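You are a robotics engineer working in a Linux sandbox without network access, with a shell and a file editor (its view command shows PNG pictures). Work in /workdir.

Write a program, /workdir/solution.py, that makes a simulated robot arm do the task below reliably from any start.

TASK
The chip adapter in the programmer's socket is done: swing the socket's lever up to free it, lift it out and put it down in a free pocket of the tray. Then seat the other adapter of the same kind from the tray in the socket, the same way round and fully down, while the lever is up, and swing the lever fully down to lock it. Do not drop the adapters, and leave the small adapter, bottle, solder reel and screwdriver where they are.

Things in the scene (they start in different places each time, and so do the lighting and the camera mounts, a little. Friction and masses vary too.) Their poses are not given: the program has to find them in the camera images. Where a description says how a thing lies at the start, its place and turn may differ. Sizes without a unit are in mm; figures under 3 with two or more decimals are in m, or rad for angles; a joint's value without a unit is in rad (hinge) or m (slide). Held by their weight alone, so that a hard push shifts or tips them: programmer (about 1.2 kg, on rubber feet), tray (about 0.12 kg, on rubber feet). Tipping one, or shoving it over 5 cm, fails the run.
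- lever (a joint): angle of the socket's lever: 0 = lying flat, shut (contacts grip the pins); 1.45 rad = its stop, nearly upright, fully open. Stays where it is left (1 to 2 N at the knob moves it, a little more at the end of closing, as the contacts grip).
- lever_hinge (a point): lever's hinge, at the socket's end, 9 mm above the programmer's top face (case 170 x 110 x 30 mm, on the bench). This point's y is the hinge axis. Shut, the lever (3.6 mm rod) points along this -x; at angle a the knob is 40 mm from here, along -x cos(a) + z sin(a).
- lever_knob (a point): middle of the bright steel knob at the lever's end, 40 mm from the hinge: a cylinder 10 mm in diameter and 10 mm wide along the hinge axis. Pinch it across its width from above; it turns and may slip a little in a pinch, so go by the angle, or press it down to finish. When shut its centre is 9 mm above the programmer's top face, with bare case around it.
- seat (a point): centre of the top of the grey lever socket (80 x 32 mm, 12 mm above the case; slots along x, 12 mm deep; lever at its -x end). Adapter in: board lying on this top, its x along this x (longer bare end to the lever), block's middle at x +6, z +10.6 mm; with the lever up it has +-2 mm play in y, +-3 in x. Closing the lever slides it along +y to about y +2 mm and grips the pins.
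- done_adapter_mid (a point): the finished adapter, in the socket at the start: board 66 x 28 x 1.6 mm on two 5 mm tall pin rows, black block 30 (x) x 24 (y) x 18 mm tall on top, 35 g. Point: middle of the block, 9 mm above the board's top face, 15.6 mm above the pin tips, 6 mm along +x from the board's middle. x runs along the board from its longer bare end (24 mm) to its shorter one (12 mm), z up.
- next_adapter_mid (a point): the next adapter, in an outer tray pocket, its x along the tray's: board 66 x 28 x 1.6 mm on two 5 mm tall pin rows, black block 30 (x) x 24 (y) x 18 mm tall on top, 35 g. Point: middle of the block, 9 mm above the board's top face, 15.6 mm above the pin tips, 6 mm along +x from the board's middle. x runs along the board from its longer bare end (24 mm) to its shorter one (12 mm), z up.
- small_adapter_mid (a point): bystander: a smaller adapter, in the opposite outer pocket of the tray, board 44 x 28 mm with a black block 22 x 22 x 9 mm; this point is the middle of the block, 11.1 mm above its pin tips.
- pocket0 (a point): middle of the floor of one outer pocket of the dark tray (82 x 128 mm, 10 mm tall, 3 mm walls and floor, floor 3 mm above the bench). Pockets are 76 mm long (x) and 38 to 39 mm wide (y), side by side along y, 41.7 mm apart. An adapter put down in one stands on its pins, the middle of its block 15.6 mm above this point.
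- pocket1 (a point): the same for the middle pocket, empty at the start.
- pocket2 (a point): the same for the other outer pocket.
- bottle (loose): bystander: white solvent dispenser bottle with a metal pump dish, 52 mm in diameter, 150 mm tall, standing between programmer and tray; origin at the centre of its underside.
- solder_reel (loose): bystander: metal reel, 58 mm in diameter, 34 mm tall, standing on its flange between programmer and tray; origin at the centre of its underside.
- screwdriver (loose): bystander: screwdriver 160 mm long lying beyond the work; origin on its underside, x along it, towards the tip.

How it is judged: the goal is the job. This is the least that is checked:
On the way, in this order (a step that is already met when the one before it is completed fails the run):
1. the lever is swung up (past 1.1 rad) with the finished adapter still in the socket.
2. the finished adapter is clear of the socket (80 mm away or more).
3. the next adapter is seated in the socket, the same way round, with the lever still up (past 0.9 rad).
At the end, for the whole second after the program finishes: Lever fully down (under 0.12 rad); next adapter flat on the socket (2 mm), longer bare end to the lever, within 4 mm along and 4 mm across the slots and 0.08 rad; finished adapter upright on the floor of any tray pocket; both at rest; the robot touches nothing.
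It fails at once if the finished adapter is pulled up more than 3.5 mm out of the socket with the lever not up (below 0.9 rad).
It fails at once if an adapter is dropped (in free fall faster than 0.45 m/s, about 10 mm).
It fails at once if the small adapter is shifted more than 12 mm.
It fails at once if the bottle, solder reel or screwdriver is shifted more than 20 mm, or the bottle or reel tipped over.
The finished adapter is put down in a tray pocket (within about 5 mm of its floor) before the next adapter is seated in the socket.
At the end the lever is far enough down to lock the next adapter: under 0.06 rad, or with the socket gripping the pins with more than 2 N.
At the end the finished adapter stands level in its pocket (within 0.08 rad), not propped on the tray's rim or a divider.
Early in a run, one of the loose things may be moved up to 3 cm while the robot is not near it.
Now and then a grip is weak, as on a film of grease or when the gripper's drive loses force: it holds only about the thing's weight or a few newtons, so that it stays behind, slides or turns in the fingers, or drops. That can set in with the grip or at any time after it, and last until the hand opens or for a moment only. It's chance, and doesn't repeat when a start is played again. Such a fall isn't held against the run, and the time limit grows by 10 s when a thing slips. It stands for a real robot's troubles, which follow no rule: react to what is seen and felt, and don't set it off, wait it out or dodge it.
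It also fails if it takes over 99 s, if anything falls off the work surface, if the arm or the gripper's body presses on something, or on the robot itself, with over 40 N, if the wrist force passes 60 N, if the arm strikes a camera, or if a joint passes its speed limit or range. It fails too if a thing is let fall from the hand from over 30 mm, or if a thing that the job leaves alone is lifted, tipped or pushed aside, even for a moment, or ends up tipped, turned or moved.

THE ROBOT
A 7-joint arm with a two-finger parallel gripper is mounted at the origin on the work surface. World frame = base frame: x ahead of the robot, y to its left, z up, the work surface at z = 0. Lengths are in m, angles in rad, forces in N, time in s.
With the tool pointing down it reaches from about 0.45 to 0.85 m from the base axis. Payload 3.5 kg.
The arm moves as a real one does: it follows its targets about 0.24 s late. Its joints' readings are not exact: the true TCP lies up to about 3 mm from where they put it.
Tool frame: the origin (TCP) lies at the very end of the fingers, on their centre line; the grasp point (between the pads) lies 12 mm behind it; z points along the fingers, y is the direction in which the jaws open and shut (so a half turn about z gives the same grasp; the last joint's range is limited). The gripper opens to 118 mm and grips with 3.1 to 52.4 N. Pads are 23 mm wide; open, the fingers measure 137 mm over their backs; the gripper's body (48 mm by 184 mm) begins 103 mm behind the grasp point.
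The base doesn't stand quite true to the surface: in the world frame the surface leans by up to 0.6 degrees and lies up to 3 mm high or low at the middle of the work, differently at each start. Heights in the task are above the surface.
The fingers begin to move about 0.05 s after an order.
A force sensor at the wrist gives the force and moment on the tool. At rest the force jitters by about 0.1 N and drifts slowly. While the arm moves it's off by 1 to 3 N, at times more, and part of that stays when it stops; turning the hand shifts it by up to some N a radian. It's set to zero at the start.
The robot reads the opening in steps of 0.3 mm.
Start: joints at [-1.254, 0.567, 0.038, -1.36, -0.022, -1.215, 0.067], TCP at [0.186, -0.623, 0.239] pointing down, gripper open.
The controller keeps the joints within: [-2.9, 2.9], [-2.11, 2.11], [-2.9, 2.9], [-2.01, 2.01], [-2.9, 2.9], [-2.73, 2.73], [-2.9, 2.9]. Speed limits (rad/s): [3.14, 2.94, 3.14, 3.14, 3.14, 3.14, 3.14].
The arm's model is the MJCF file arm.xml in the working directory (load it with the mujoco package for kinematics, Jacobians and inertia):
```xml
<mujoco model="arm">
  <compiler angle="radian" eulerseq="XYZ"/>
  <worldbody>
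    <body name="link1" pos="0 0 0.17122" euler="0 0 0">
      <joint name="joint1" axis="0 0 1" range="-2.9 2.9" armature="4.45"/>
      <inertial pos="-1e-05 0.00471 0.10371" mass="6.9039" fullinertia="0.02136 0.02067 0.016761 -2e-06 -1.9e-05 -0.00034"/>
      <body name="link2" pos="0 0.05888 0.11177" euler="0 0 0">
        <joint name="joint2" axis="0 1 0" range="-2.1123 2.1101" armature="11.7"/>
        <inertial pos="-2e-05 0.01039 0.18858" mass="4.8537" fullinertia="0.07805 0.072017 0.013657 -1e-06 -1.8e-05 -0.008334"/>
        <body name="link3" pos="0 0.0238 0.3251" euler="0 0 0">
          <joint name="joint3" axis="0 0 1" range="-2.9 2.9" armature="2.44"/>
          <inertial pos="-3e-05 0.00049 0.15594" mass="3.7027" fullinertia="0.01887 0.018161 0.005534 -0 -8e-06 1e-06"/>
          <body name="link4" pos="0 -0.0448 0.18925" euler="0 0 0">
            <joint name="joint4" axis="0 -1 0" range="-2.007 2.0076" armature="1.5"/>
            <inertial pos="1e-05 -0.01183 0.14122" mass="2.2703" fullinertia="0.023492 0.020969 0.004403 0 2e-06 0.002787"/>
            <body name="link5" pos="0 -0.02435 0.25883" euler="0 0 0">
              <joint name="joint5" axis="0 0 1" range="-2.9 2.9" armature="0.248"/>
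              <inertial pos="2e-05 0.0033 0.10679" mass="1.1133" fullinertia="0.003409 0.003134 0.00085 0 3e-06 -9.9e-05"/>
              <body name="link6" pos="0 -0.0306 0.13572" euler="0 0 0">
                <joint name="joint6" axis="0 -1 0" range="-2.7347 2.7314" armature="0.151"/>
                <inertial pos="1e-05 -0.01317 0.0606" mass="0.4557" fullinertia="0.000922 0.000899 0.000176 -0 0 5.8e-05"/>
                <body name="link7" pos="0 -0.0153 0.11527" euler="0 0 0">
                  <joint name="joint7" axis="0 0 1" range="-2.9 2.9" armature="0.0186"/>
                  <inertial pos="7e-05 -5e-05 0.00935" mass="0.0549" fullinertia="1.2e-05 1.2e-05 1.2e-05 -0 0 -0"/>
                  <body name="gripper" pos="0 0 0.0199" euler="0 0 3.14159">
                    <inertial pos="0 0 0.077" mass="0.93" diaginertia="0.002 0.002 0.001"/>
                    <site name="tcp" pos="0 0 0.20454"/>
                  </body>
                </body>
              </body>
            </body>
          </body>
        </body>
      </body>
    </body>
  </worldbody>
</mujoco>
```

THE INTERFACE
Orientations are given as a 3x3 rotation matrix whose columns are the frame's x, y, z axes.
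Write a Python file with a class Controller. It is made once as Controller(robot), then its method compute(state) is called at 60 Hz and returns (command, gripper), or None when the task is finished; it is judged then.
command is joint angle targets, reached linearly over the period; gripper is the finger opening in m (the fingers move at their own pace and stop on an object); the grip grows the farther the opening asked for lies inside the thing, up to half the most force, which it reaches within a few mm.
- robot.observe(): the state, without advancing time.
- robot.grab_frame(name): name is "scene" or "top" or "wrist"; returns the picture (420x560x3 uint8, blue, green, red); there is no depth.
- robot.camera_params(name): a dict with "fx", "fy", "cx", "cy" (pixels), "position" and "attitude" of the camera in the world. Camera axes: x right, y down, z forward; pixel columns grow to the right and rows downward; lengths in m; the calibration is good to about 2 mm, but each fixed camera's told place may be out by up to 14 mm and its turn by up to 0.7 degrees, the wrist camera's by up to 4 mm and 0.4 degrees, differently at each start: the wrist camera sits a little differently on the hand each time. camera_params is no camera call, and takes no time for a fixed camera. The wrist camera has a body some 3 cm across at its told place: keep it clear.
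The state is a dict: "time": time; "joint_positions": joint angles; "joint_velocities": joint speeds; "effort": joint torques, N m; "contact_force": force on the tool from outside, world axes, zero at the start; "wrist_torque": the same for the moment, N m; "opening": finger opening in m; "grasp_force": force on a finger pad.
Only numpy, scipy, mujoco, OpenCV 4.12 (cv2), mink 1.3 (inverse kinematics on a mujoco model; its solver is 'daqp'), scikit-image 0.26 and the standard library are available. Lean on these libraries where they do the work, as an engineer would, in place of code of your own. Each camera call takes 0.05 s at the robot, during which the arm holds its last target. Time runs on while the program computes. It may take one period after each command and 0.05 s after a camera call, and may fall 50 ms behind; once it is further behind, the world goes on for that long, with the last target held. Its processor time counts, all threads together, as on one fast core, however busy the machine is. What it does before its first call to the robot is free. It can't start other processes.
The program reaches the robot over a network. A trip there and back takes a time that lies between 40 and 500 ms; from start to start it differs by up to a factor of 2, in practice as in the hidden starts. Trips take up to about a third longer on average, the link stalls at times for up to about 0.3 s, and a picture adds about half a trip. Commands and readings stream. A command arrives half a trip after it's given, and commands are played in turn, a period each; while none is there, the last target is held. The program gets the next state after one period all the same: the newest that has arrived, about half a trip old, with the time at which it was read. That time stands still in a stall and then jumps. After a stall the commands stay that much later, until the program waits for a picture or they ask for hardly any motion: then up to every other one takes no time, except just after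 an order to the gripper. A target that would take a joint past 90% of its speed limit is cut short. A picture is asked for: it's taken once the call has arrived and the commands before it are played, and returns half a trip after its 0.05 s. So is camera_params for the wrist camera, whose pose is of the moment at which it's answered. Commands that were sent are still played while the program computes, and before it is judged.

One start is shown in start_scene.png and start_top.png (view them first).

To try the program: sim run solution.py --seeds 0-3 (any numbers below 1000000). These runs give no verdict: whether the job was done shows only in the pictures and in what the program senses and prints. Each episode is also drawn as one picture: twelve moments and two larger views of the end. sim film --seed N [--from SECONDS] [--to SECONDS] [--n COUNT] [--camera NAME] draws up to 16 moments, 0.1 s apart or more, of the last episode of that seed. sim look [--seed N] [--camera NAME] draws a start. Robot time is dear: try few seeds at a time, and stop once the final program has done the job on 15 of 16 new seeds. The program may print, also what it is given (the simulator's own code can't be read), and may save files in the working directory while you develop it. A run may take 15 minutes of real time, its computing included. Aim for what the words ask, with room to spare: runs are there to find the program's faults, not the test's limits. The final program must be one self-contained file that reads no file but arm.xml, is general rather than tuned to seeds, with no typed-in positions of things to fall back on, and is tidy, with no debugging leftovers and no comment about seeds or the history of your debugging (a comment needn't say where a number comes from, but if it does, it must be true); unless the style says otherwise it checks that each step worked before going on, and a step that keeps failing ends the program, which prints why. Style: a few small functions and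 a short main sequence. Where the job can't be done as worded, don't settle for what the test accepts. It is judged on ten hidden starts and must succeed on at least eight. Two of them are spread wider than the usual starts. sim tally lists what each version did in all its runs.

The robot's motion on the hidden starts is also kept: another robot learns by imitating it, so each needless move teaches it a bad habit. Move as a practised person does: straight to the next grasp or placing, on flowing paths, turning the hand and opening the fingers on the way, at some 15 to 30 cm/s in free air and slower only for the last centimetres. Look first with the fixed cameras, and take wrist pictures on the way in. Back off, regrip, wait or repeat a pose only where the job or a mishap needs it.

View /workdir/start_scene.png

View /workdir/start_top.png

```bash
cd /workdir; ls -la; sim --help; sim run --help; sim film --help; sim look --help; nproc; python -V
```

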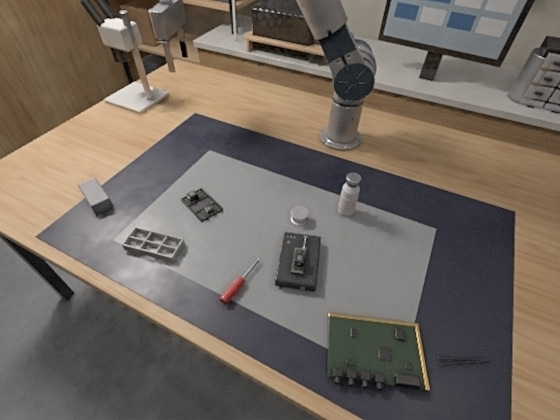

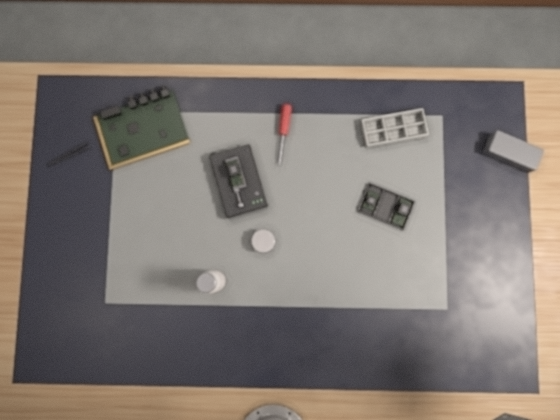

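```text
total 588
drwxr-xr-x  3 agent agent   4096 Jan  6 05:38 .
drwxr-xr-x 23 root  root    4096 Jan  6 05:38 ..
-rw-r--r--  1 agent agent   2404 Jan  1  1970 arm.xml
drwxr-xr-x  2 agent agent   4096 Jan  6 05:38 pics
-rw-r--r--  1 agent agent 318876 Jan  1  1970 start_scene.png
-rw-r--r--  1 agent agent 263163 Jan  1  1970 start_top.png
usage: sim [-h] {run,look,film,tally} ...

positional arguments:
  {run,look,film,tally}

options:
  -h, --help            show this help message and exit
usage: sim run [-h] [--seeds SEEDS] [--film] program

positional arguments:
  program

options:
  -h, --help     show this help message and exit
  --seeds SEEDS
  --film
usage: sim film [-h] [--seed SEED] [--from START] [--to STOP] [--n N]
                [--camera CAMERA]

options:
  -h, --help       show this help message and exit
  --seed SEED
  --from START
  --to STOP
  --n N
  --camera CAMERA
usage: sim look [-h] [--seed SEED] [--camera CAMERA]

options:
  -h, --help       show this help message and exit
  --seed SEED
  --camera CAMERA
4
Python 3.13.15
```

```bash
cd /workdir; mkdir -p dev; cat > dev/probe0.py <<'E'
import numpy as np, cv2, pickle, time
class Controller:
    def __init__(s, robot):
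        s.r=robot; s.n=0
        print(robot.observe())
        for c in ['scene','top','wrist']:
            im=robot.grab_frame(c); print(c,robot.observe()['time']); p=robot.camera_params(c); print(c,p,robot.observe()['time'])
            cv2.imwrite(f'/workdir/dev/p0_{c}.png',im)
    def compute(s,st):
        print(st); return None
E
sim run dev/probe0.py --seeds 0; for i in 1 2 3 4 5 6; do sim look --seed $i --camera top; done; ls pics dev; sim tally
```

```text
seed 0: ran (1.85 s)
  peaks (forces smoothed over 0.04 s; joint_speed as a share of its limit): {'wrist_N': 0.02, 'joint_speed': 0.0}
  printed:
    {'time': 0.0, 'joint_positions': array([-1.25419865,  0.56743596,  0.038607  , -1.36061185, -0.02201335,
           -1.21530565,  0.06700305]), 'joint_velocities': array([-0.00063336, -0.00031832, -0.00078177,  0.00024914,  0.00018708,
            0.00059851,  0.00020114]), 'effort': array([-9.95856637e-02, -3.90382980e+01, -1.65748932e+00,  1.53305565e+01,
           -5.81757945e-01,  1.04905883e-02,  5.95332465e-03]), 'contact_force': array([0., 0., 0.]), 'wrist_torque': array([-0.00279954, -0.00181085, -0.00421096]), 'grasp_force': 0.0, 'opening': 0.11799}
    scene 0.125
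    scene {'fx': 323.7729229507749, 'fy': 323.7729229507749, 'cx': 275.1427407513884, 'cy': 210.03256289854204, 'position': array([1.12255045, 0.26189874, 0.82772715]), 'attitude': array([[-0.44631013,  0.68287283, -0.57835281],
           [ 0.89468833,  0.3538205 , -0.27266066],
           [ 0.01844052, -0.63913672, -0.76887203]])} 0.125
    top 0.2833
    top {'fx': 471.8036560470482, 'fy': 471.8036560470482, 'cx': 277.21080440229906, 'cy': 206.30646802918153, 'position': array([ 0.42521711, -0.02865131,  1.19971486]), 'attitude': array([[-0.01301734, -0.99191197,  0.1262584 ],
           [-0.99990625,  0.01344939,  0.00257005],
           [-0.00424736, -0.12621311, -0.99199406]])} 0.2833
    wrist 0.4417
    wrist {'fx': 424.0168725851803, 'fy': 424.0168725851803, 'cx': 279.7859935237287, 'cy': 213.88288993265226, 'position': array([ 0.20568358, -0.7034412 ,  0.42211764]), 'attitude': array([[-9.58234950e-01, -2.75108241e-01, -7.81104171e-02],
           [-2.85981993e-01,  9.22071580e-01,  2.60764838e-01],
           [ 2.84839906e-04,  2.72212154e-01, -9.62237217e-01]])} 0.5167
    {'time': 0.5167, 'joint_positions': array([-1.25420015,  0.56743773,  0.03860335, -1.36060853, -0.02201421,
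           -1.21530007,  0.06699898]), 'joint_velocities': array([ 3.43994673e-04, -9.99876994e-05,  1.46639553e-04, -6.67067003e-06,
           -9.34540718e-04,  1.01473483e-03,  2.81296655e-04]), 'effort': array([-9.21405628e-02, -3.90330301e+01, -1.66745501e+00,  1.70699899e+01,
           -5.76747817e-01,  7.60519252e-03,  1.41142306e-02]), 'contact_force': array([ 0.11602902, -0.07530541, -0.0260792 ]), 'wrist_torque': array([0.00564074, 0.00026979, 0.00340405]), 'grasp_force': 0.0, 'opening': 0.11799}
1 run
picture: /workdir/pics/look_1.png
picture: /workdir/pics/look_2.png
picture: /workdir/pics/look_3.png
picture: /workdir/pics/look_4.png
picture: /workdir/pics/look_5.png
picture: /workdir/pics/look_6.png
dev:
p0_scene.png
p0_top.png
p0_wrist.png
probe0.py

pics:
look_1.png
look_2.png
look_3.png
look_4.png
look_5.png
look_6.png
version 1, dev/probe0.py: 1 runs, on seeds 0; peak wrist force 0 N, highest fall 0 mm, largest shift of a thing to be left alone 0 mm
The program as it stands hasn't run.
```

```bash
cd /workdir; python -c "
import cv2,numpy as np
a=[cv2.imread(f'pics/look_{i}.png') for i in range(1,7)];print(a[0].shape)
cv2.imwrite('dev/m.png',np.vstack([np.hstack(a[:3]),np.hstack(a[3:])]))
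cv2.imwrite('dev/m2.png',np.hstack([cv2.imread(f'dev/p0_{c}.png') for c in ['scene','top','wrist']]))
import mujoco
m=mujoco.MjModel.from_xml_path('arm.xml');d=mujoco.MjData(m)
d.qpos[:]=[-1.25420015,  0.56743773,  0.03860335, -1.36060853, -0.02201421,-1.21530007,  0.06699898];mujoco.mj_forward(m,d)
R=d.site_xmat[0].reshape(3,3);p=d.site_xpos[0];print(R,p)
print(R.T@(np.array([ 0.20568358, -0.7034412 ,  0.42211764])-p))
print(R.T@np.array([[-9.58234950e-01, -2.75108241e-01, -7.81104171e-02],[-2.85981993e-01,  9.22071580e-01,  2.60764838e-01],[ 2.84839906e-04,  2.72212154e-01, -9.62237217e-01]]))
"
```

View /workdir/dev/m.png

View /workdir/dev/m2.png

```text
(420, 560, 3)
[[ 2.85807198e-01 -9.58287075e-01 -3.56668629e-04]
 [-9.58286204e-01 -2.85807419e-01  1.29253931e-03]
 [-1.34056226e-03 -2.76264119e-05 -9.99999101e-01]] [ 0.18570305 -0.62261625  0.23776278]
[ 0.08291687  0.00394819 -0.18446629]
[[ 1.81770860e-04 -9.62601307e-01 -2.70921927e-01]
 [ 9.99999935e-01  9.02530960e-05  3.50261027e-04]
 [-3.12710272e-04 -2.70921973e-01  9.62601260e-01]]
```

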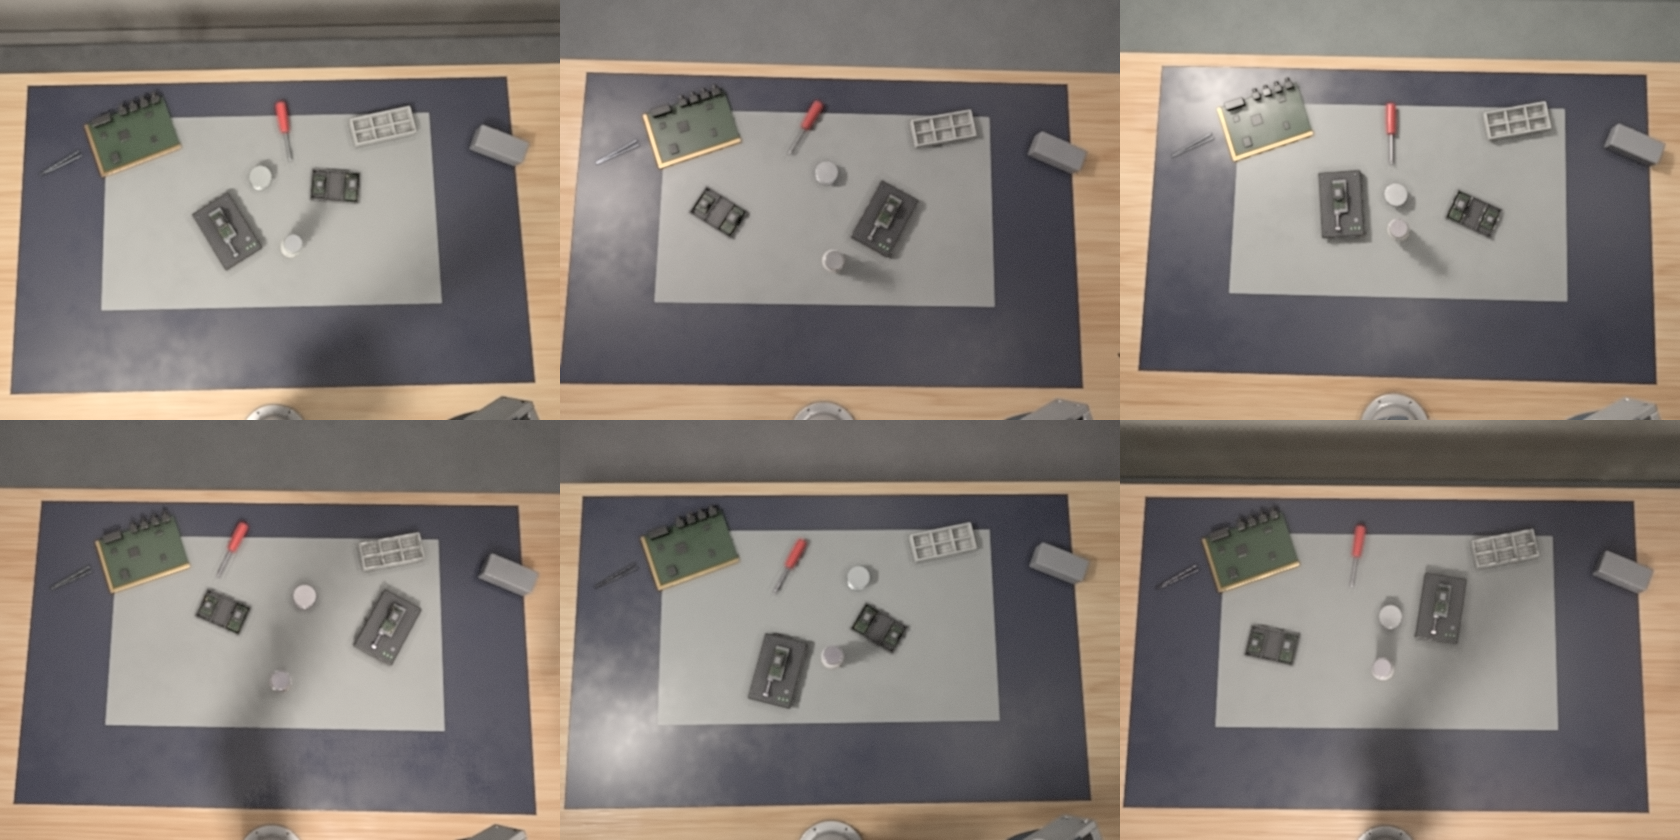

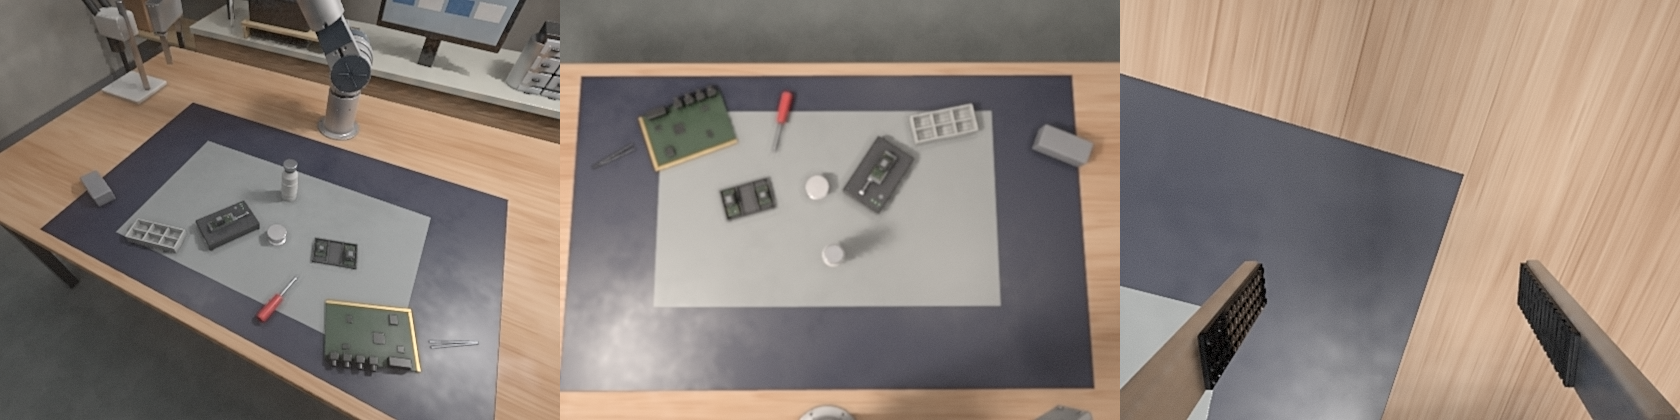

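```bash
cd /workdir; cat > dev/probe1.py <<'E'
import numpy as np, cv2, pickle, time, mujoco, mink
from scipy.spatial.transform import Rotation as Rot
def down(yaw): return Rot.from_euler('z',yaw).as_matrix()@np.diag([1.,-1,-1])
def blobs(im,c,z):
    xs=np.arange(0.3,0.9,0.002); ys=np.arange(-0.5,0.5,0.002)
    X,Y=np.meshgrid(xs,ys); P=(np.dstack([X,Y,0*X+z])-c['position'])@c['attitude']
    r=cv2.remap(im,(P[...,0]/P[...,2]*c['fx']+c['cx']).astype('f'),(P[...,1]/P[...,2]*c['fy']+c['cy']).astype('f'),1)
    g=r.mean(2); m=(g<0.68*np.median(g[100:400,60:240])).astype('u1')
    out=[]
    for k in cv2.findContours(m,cv2.RETR_LIST,1)[0]:
        (u,v),(w,h),a=cv2.minAreaRect(k)
        if w<h: w,h,a=h,w,a+90
        out.append((0.3+u*.002,-.5+v*.002,w*2,h*2,np.radians(a)))
    return out
class Controller:
    def __init__(s, robot):
        s.m=mujoco.MjModel.from_xml_path('arm.xml'); s.cfg=mink.Configuration(s.m); s.fkc=mink.Configuration(s.m)
        s.task=mink.FrameTask('tcp','site',1.,1.); s.post=mink.PostureTask(s.m,np.array([0,0,.1,0,0,0,0])); s.post.set_target(np.zeros(7))
        s.r=robot; s.st=robot.observe(); s.cfg.update(s.st['joint_positions']); s.g=.118; s.D=[]; s.log=[]; s.gen=s.main()
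    def compute(s,st):
        s.st=st; s.log.append((st,s.cfg.q.copy(),s.g)); return next(s.gen,None)
    def move(s,p,R,T):
        A=s.cfg.get_transform_frame_to_world('tcp','site').as_matrix(); rv=Rot.from_matrix(R@A[:3,:3].T).as_rotvec(); n=int(T*60)
        for i in range(1,n+1):
            u=i/n; u=u**3*(10-15*u+6*u*u); B=np.eye(4); B[:3,3]=A[:3,3]+(p-A[:3,3])*u; B[:3,:3]=Rot.from_rotvec(rv*u).as_matrix()@A[:3,:3]
            s.task.set_target(mink.SE3.from_matrix(B))
            for _ in range(2): s.cfg.integrate_inplace(mink.solve_ik(s.cfg,[s.task,s.post],1.,'daqp',1e-4),1.)
            yield s.cfg.q.copy(),s.g
        for i in range(50): yield s.cfg.q.copy(),s.g
    def snap(s,n,tag):
        im=s.r.grab_frame(n); c=s.r.camera_params(n); st=s.r.observe(); s.fkc.update(st['joint_positions'])
        T=s.fkc.get_transform_frame_to_world('tcp','site').as_matrix()
        s.D.append(dict(n=n,tag=tag,im=im,c=c,st=st,T=T))
        print(tag,st['time'],((T-s.cfg.get_transform_frame_to_world('tcp','site').as_matrix())[:3,3]*1e3).round(2),(T[:3,:3].T@(c['position']-T[:3,3])*1e3).round(2),st['contact_force'].round(2),st['opening'])
        return im,c
    def main(s):
        im,c=s.snap('top','top'); s.snap('scene','scene'); s.snap('wrist','start')
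        P=min(blobs(im,c,.025),key=lambda b:abs(b[2]-170)+abs(b[3]-110)); T=min(blobs(im,c,.01),key=lambda b:abs(b[2]-128)+abs(b[3]-82)); print(P,T)
        w=lambda a:(a+np.pi/2)%np.pi-np.pi/2
        for tag,B,yaw,L in(('prog',P,w(P[4]),[(-.04,.2,.06),(-.04,.13,.04),(-.06,.085,.03),(0,.10,.05),(0,.2,.0)]),('tray',T,w(T[4]+np.pi/2),[(0,.2,.024),(0,.11,.05),(0,.06,.05),(0,.2,.01)])):
            R=down(yaw)
            for i,(dx,z,g) in enumerate(L):
                s.g=g; yield from s.move(np.array([B[0],B[1],z])+R[:,0]*dx,R,3 if i==0 else 1); s.snap('wrist',tag)
        pickle.dump((s.D,s.log),open(f'/workdir/dev/p1_{int(c["fx"]*1000)}.pkl','wb'))
E
sim run dev/probe1.py --seeds 0-2; ls dev
```

```text
seed 0: ran (24.47 s)
  peaks (forces smoothed over 0.04 s; joint_speed as a share of its limit): {'wrist_N': 1.27, 'joint_speed': 0.24}
  printed:
    top 0.125 [-0. -0. -0.] [-502.02 -399.31 -961.27] [ 0.04 -0.05  0.05] 0.11799
    scene 0.2833 [-0. -0. -0.] [ -580.65 -1150.59  -589.15] [ 0.03 -0.13  0.05] 0.11799
    start 0.5167 [-0. -0.  0.] [  82.92    3.95 -184.47] [ 0.12 -0.08 -0.03] 0.11799
    (0.6569999389648438, -0.137, 184.7151641845703, 120.36994171142578, np.float64(2.553589987559836)) (0.6002300415039062, 0.20154113769531257, 132.938232421875, 82.6740951538086, np.float64(1.8244704101082143))
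    prog 4.5833 [ 0.02  0.16 -0.02] [  82.92    3.95 -184.47] [-0.73  0.   -0.13] 0.060135
    prog 6.65 [-0.15 -0.46  0.08] [  82.92    3.96 -184.47] [-0.72  0.01 -0.16] 0.0399
    prog 8.7167 [-0.15 -0.73  0.1 ] [  82.92    3.95 -184.47] [-0.64 -0.09  0.14] 0.029925
    prog 10.7833 [ 0.09  0.19 -0.01] [  82.92    3.95 -184.47] [-0.78 -0.11  0.  ] 0.049874999999999996
    prog 12.85 [ 0.1   0.45 -0.09] [  82.92    3.95 -184.47] [-0.77  0.07 -0.08] 0.00057
    tray 16.925 [ 0.01 -0.18  0.02] [  82.92    3.95 -184.47] [-1.19 -0.71 -0.05] 0.02394
    tray 18.9917 [0.   0.23 0.01] [  82.92    3.95 -184.47] [-1.24 -0.88  0.04] 0.049874999999999996
    tray 21.0667 [-0.13  0.48 -0.04] [  82.92    3.95 -184.47] [-1.17 -0.7   0.08] 0.049874999999999996
    tray 23.1333 [-0.02 -0.2  -0.04] [  82.92    3.95 -184.47] [-1.11 -0.66 -0.02] 0.009975
seed 1: ran (25.58 s)
  peaks (forces smoothed over 0.04 s; joint_speed as a share of its limit): {'wrist_N': 1.25, 'joint_speed': 0.42}
  printed:
    top 0.1583 [ 0. -0. -0.] [-527.13 -388.46 -974.47] [ 0.02  0.1  -0.05] 0.11799
    scene 0.3667 [-0.    0.    0.01] [ -563.55 -1158.56  -533.99] [ 0.14 -0.11 -0.12] 0.11799
    start 0.7 [ 0.01 -0.05  0.73] [  82.92    3.95 -184.47] [0.   0.19 0.04] 0.11799
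    (0.5074072113037109, 0.12236676025390625, 172.07843017578125, 122.69052124023438, np.float64(0.5358112001195616)) (0.615130615234375, -0.1514179992675781, 128.47445678710938, 87.7054672241211, np.float64(1.502719804061964))
    prog 4.8583 [-0.   -0.01  0.  ] [  82.92    3.95 -184.47] [-0.11  1.17 -0.13] 0.060135
    prog 7.0417 [0.01 0.02 0.01] [  82.92    3.95 -184.47] [0.04 1.29 0.07] 0.0399
    prog 9.2083 [0.01 0.   0.01] [  82.92    3.95 -184.47] [-0.14  1.12  0.14] 0.029925
    prog 11.3833 [-0.   -0.04  0.01] [  82.92    3.95 -184.47] [ 0.3   1.09 -0.02] 0.049874999999999996
    prog 13.5583 [-0.01 -0.05 -0.02] [  82.92    3.95 -184.47] [0.11 1.18 0.05] 0.00057
    tray 17.7333 [-0.06 -0.16  0.02] [  82.92    3.95 -184.47] [0.23 0.89 0.05] 0.02394
    tray 19.9 [-0.05 -0.16  0.04] [  82.92    3.95 -184.47] [ 0.3  0.7 -0.1] 0.049874999999999996
    tray 22.0667 [-0.05 -0.16  0.03] [  82.92    3.95 -184.47] [0.45 0.91 0.21] 0.049874999999999996
    tray 24.225 [-0.08 -0.16 -0.02] [  82.92    3.95 -184.47] [ 0.35  0.9  -0.06] 0.009975
seed 2: ran (25.01 s)
  peaks (forces smoothed over 0.04 s; joint_speed as a share of its limit): {'wrist_N': 1.25, 'joint_speed': 0.22}
  printed:
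    top 0.1333 [ 0.  0. -0.] [-529.15 -395.58 -986.8 ] [ 0.   -0.04 -0.08] 0.11799
    scene 0.3167 [-0.  0. -0.] [ -587.42 -1168.46  -565.29] [ 0.05 -0.07 -0.06] 0.11799
    start 0.575 [-0. -0.  0.] [  82.91    3.95 -184.47] [-0.04  0.07  0.07] 0.11799
    (0.5458811645507813, -0.15286749267578126, 174.44000244140625, 130.95164489746094, np.float64(2.6507408391244085)) (0.5614889526367187, 0.2810068359375, 134.7066192626953, 80.59591674804688, np.float64(1.0259324096293967))
    prog 4.6833 [ 0.03  0.1  -0.01] [  82.91    3.95 -184.48] [ 0.14 -0.03  0.2 ] 0.060135
    prog 6.7917 [0.04 0.11 0.01] [  82.91    3.95 -184.47] [ 0.13  0.16 -0.02] 0.0399
    prog 8.9 [-0.15 -0.36  0.05] [  82.91    3.95 -184.48] [ 0.17  0.09 -0.09] 0.029925
    prog 11.0083 [0.08 0.1  0.  ] [  82.91    3.95 -184.48] [0.03 0.1  0.06] 0.049874999999999996
    prog 13.1167 [ 0.06  0.05 -0.02] [  82.91    3.95 -184.47] [-0.01  0.04 -0.14] 0.00057
    tray 17.275 [-0.14  0.31 -0.04] [  82.91    3.95 -184.47] [ 0.01 -0.05 -0.13] 0.02394
    tray 19.45 [ 0.1  -0.3   0.05] [  82.91    3.95 -184.47] [0.12 0.24 0.13] 0.049874999999999996
    tray 21.5583 [-0.01  0.17  0.  ] [  82.91    3.95 -184.47] [-0.05  0.21 -0.04] 0.049874999999999996
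    tray 23.6667 [-0.01  0.1  -0.05] [  82.92    3.95 -184.48] [-0.2   0.08  0.1 ] 0.009975
seed 0 drawn, picture: /workdir/pics/film_4_0.png
seed 1 drawn, picture: /workdir/pics/film_4_1.png
seed 2 drawn, picture: /workdir/pics/film_4_2.png
3 run
m.png
m2.png
p0_scene.png
p0_top.png
p0_wrist.png
p1_471803.pkl
probe0.py
probe1.py
```

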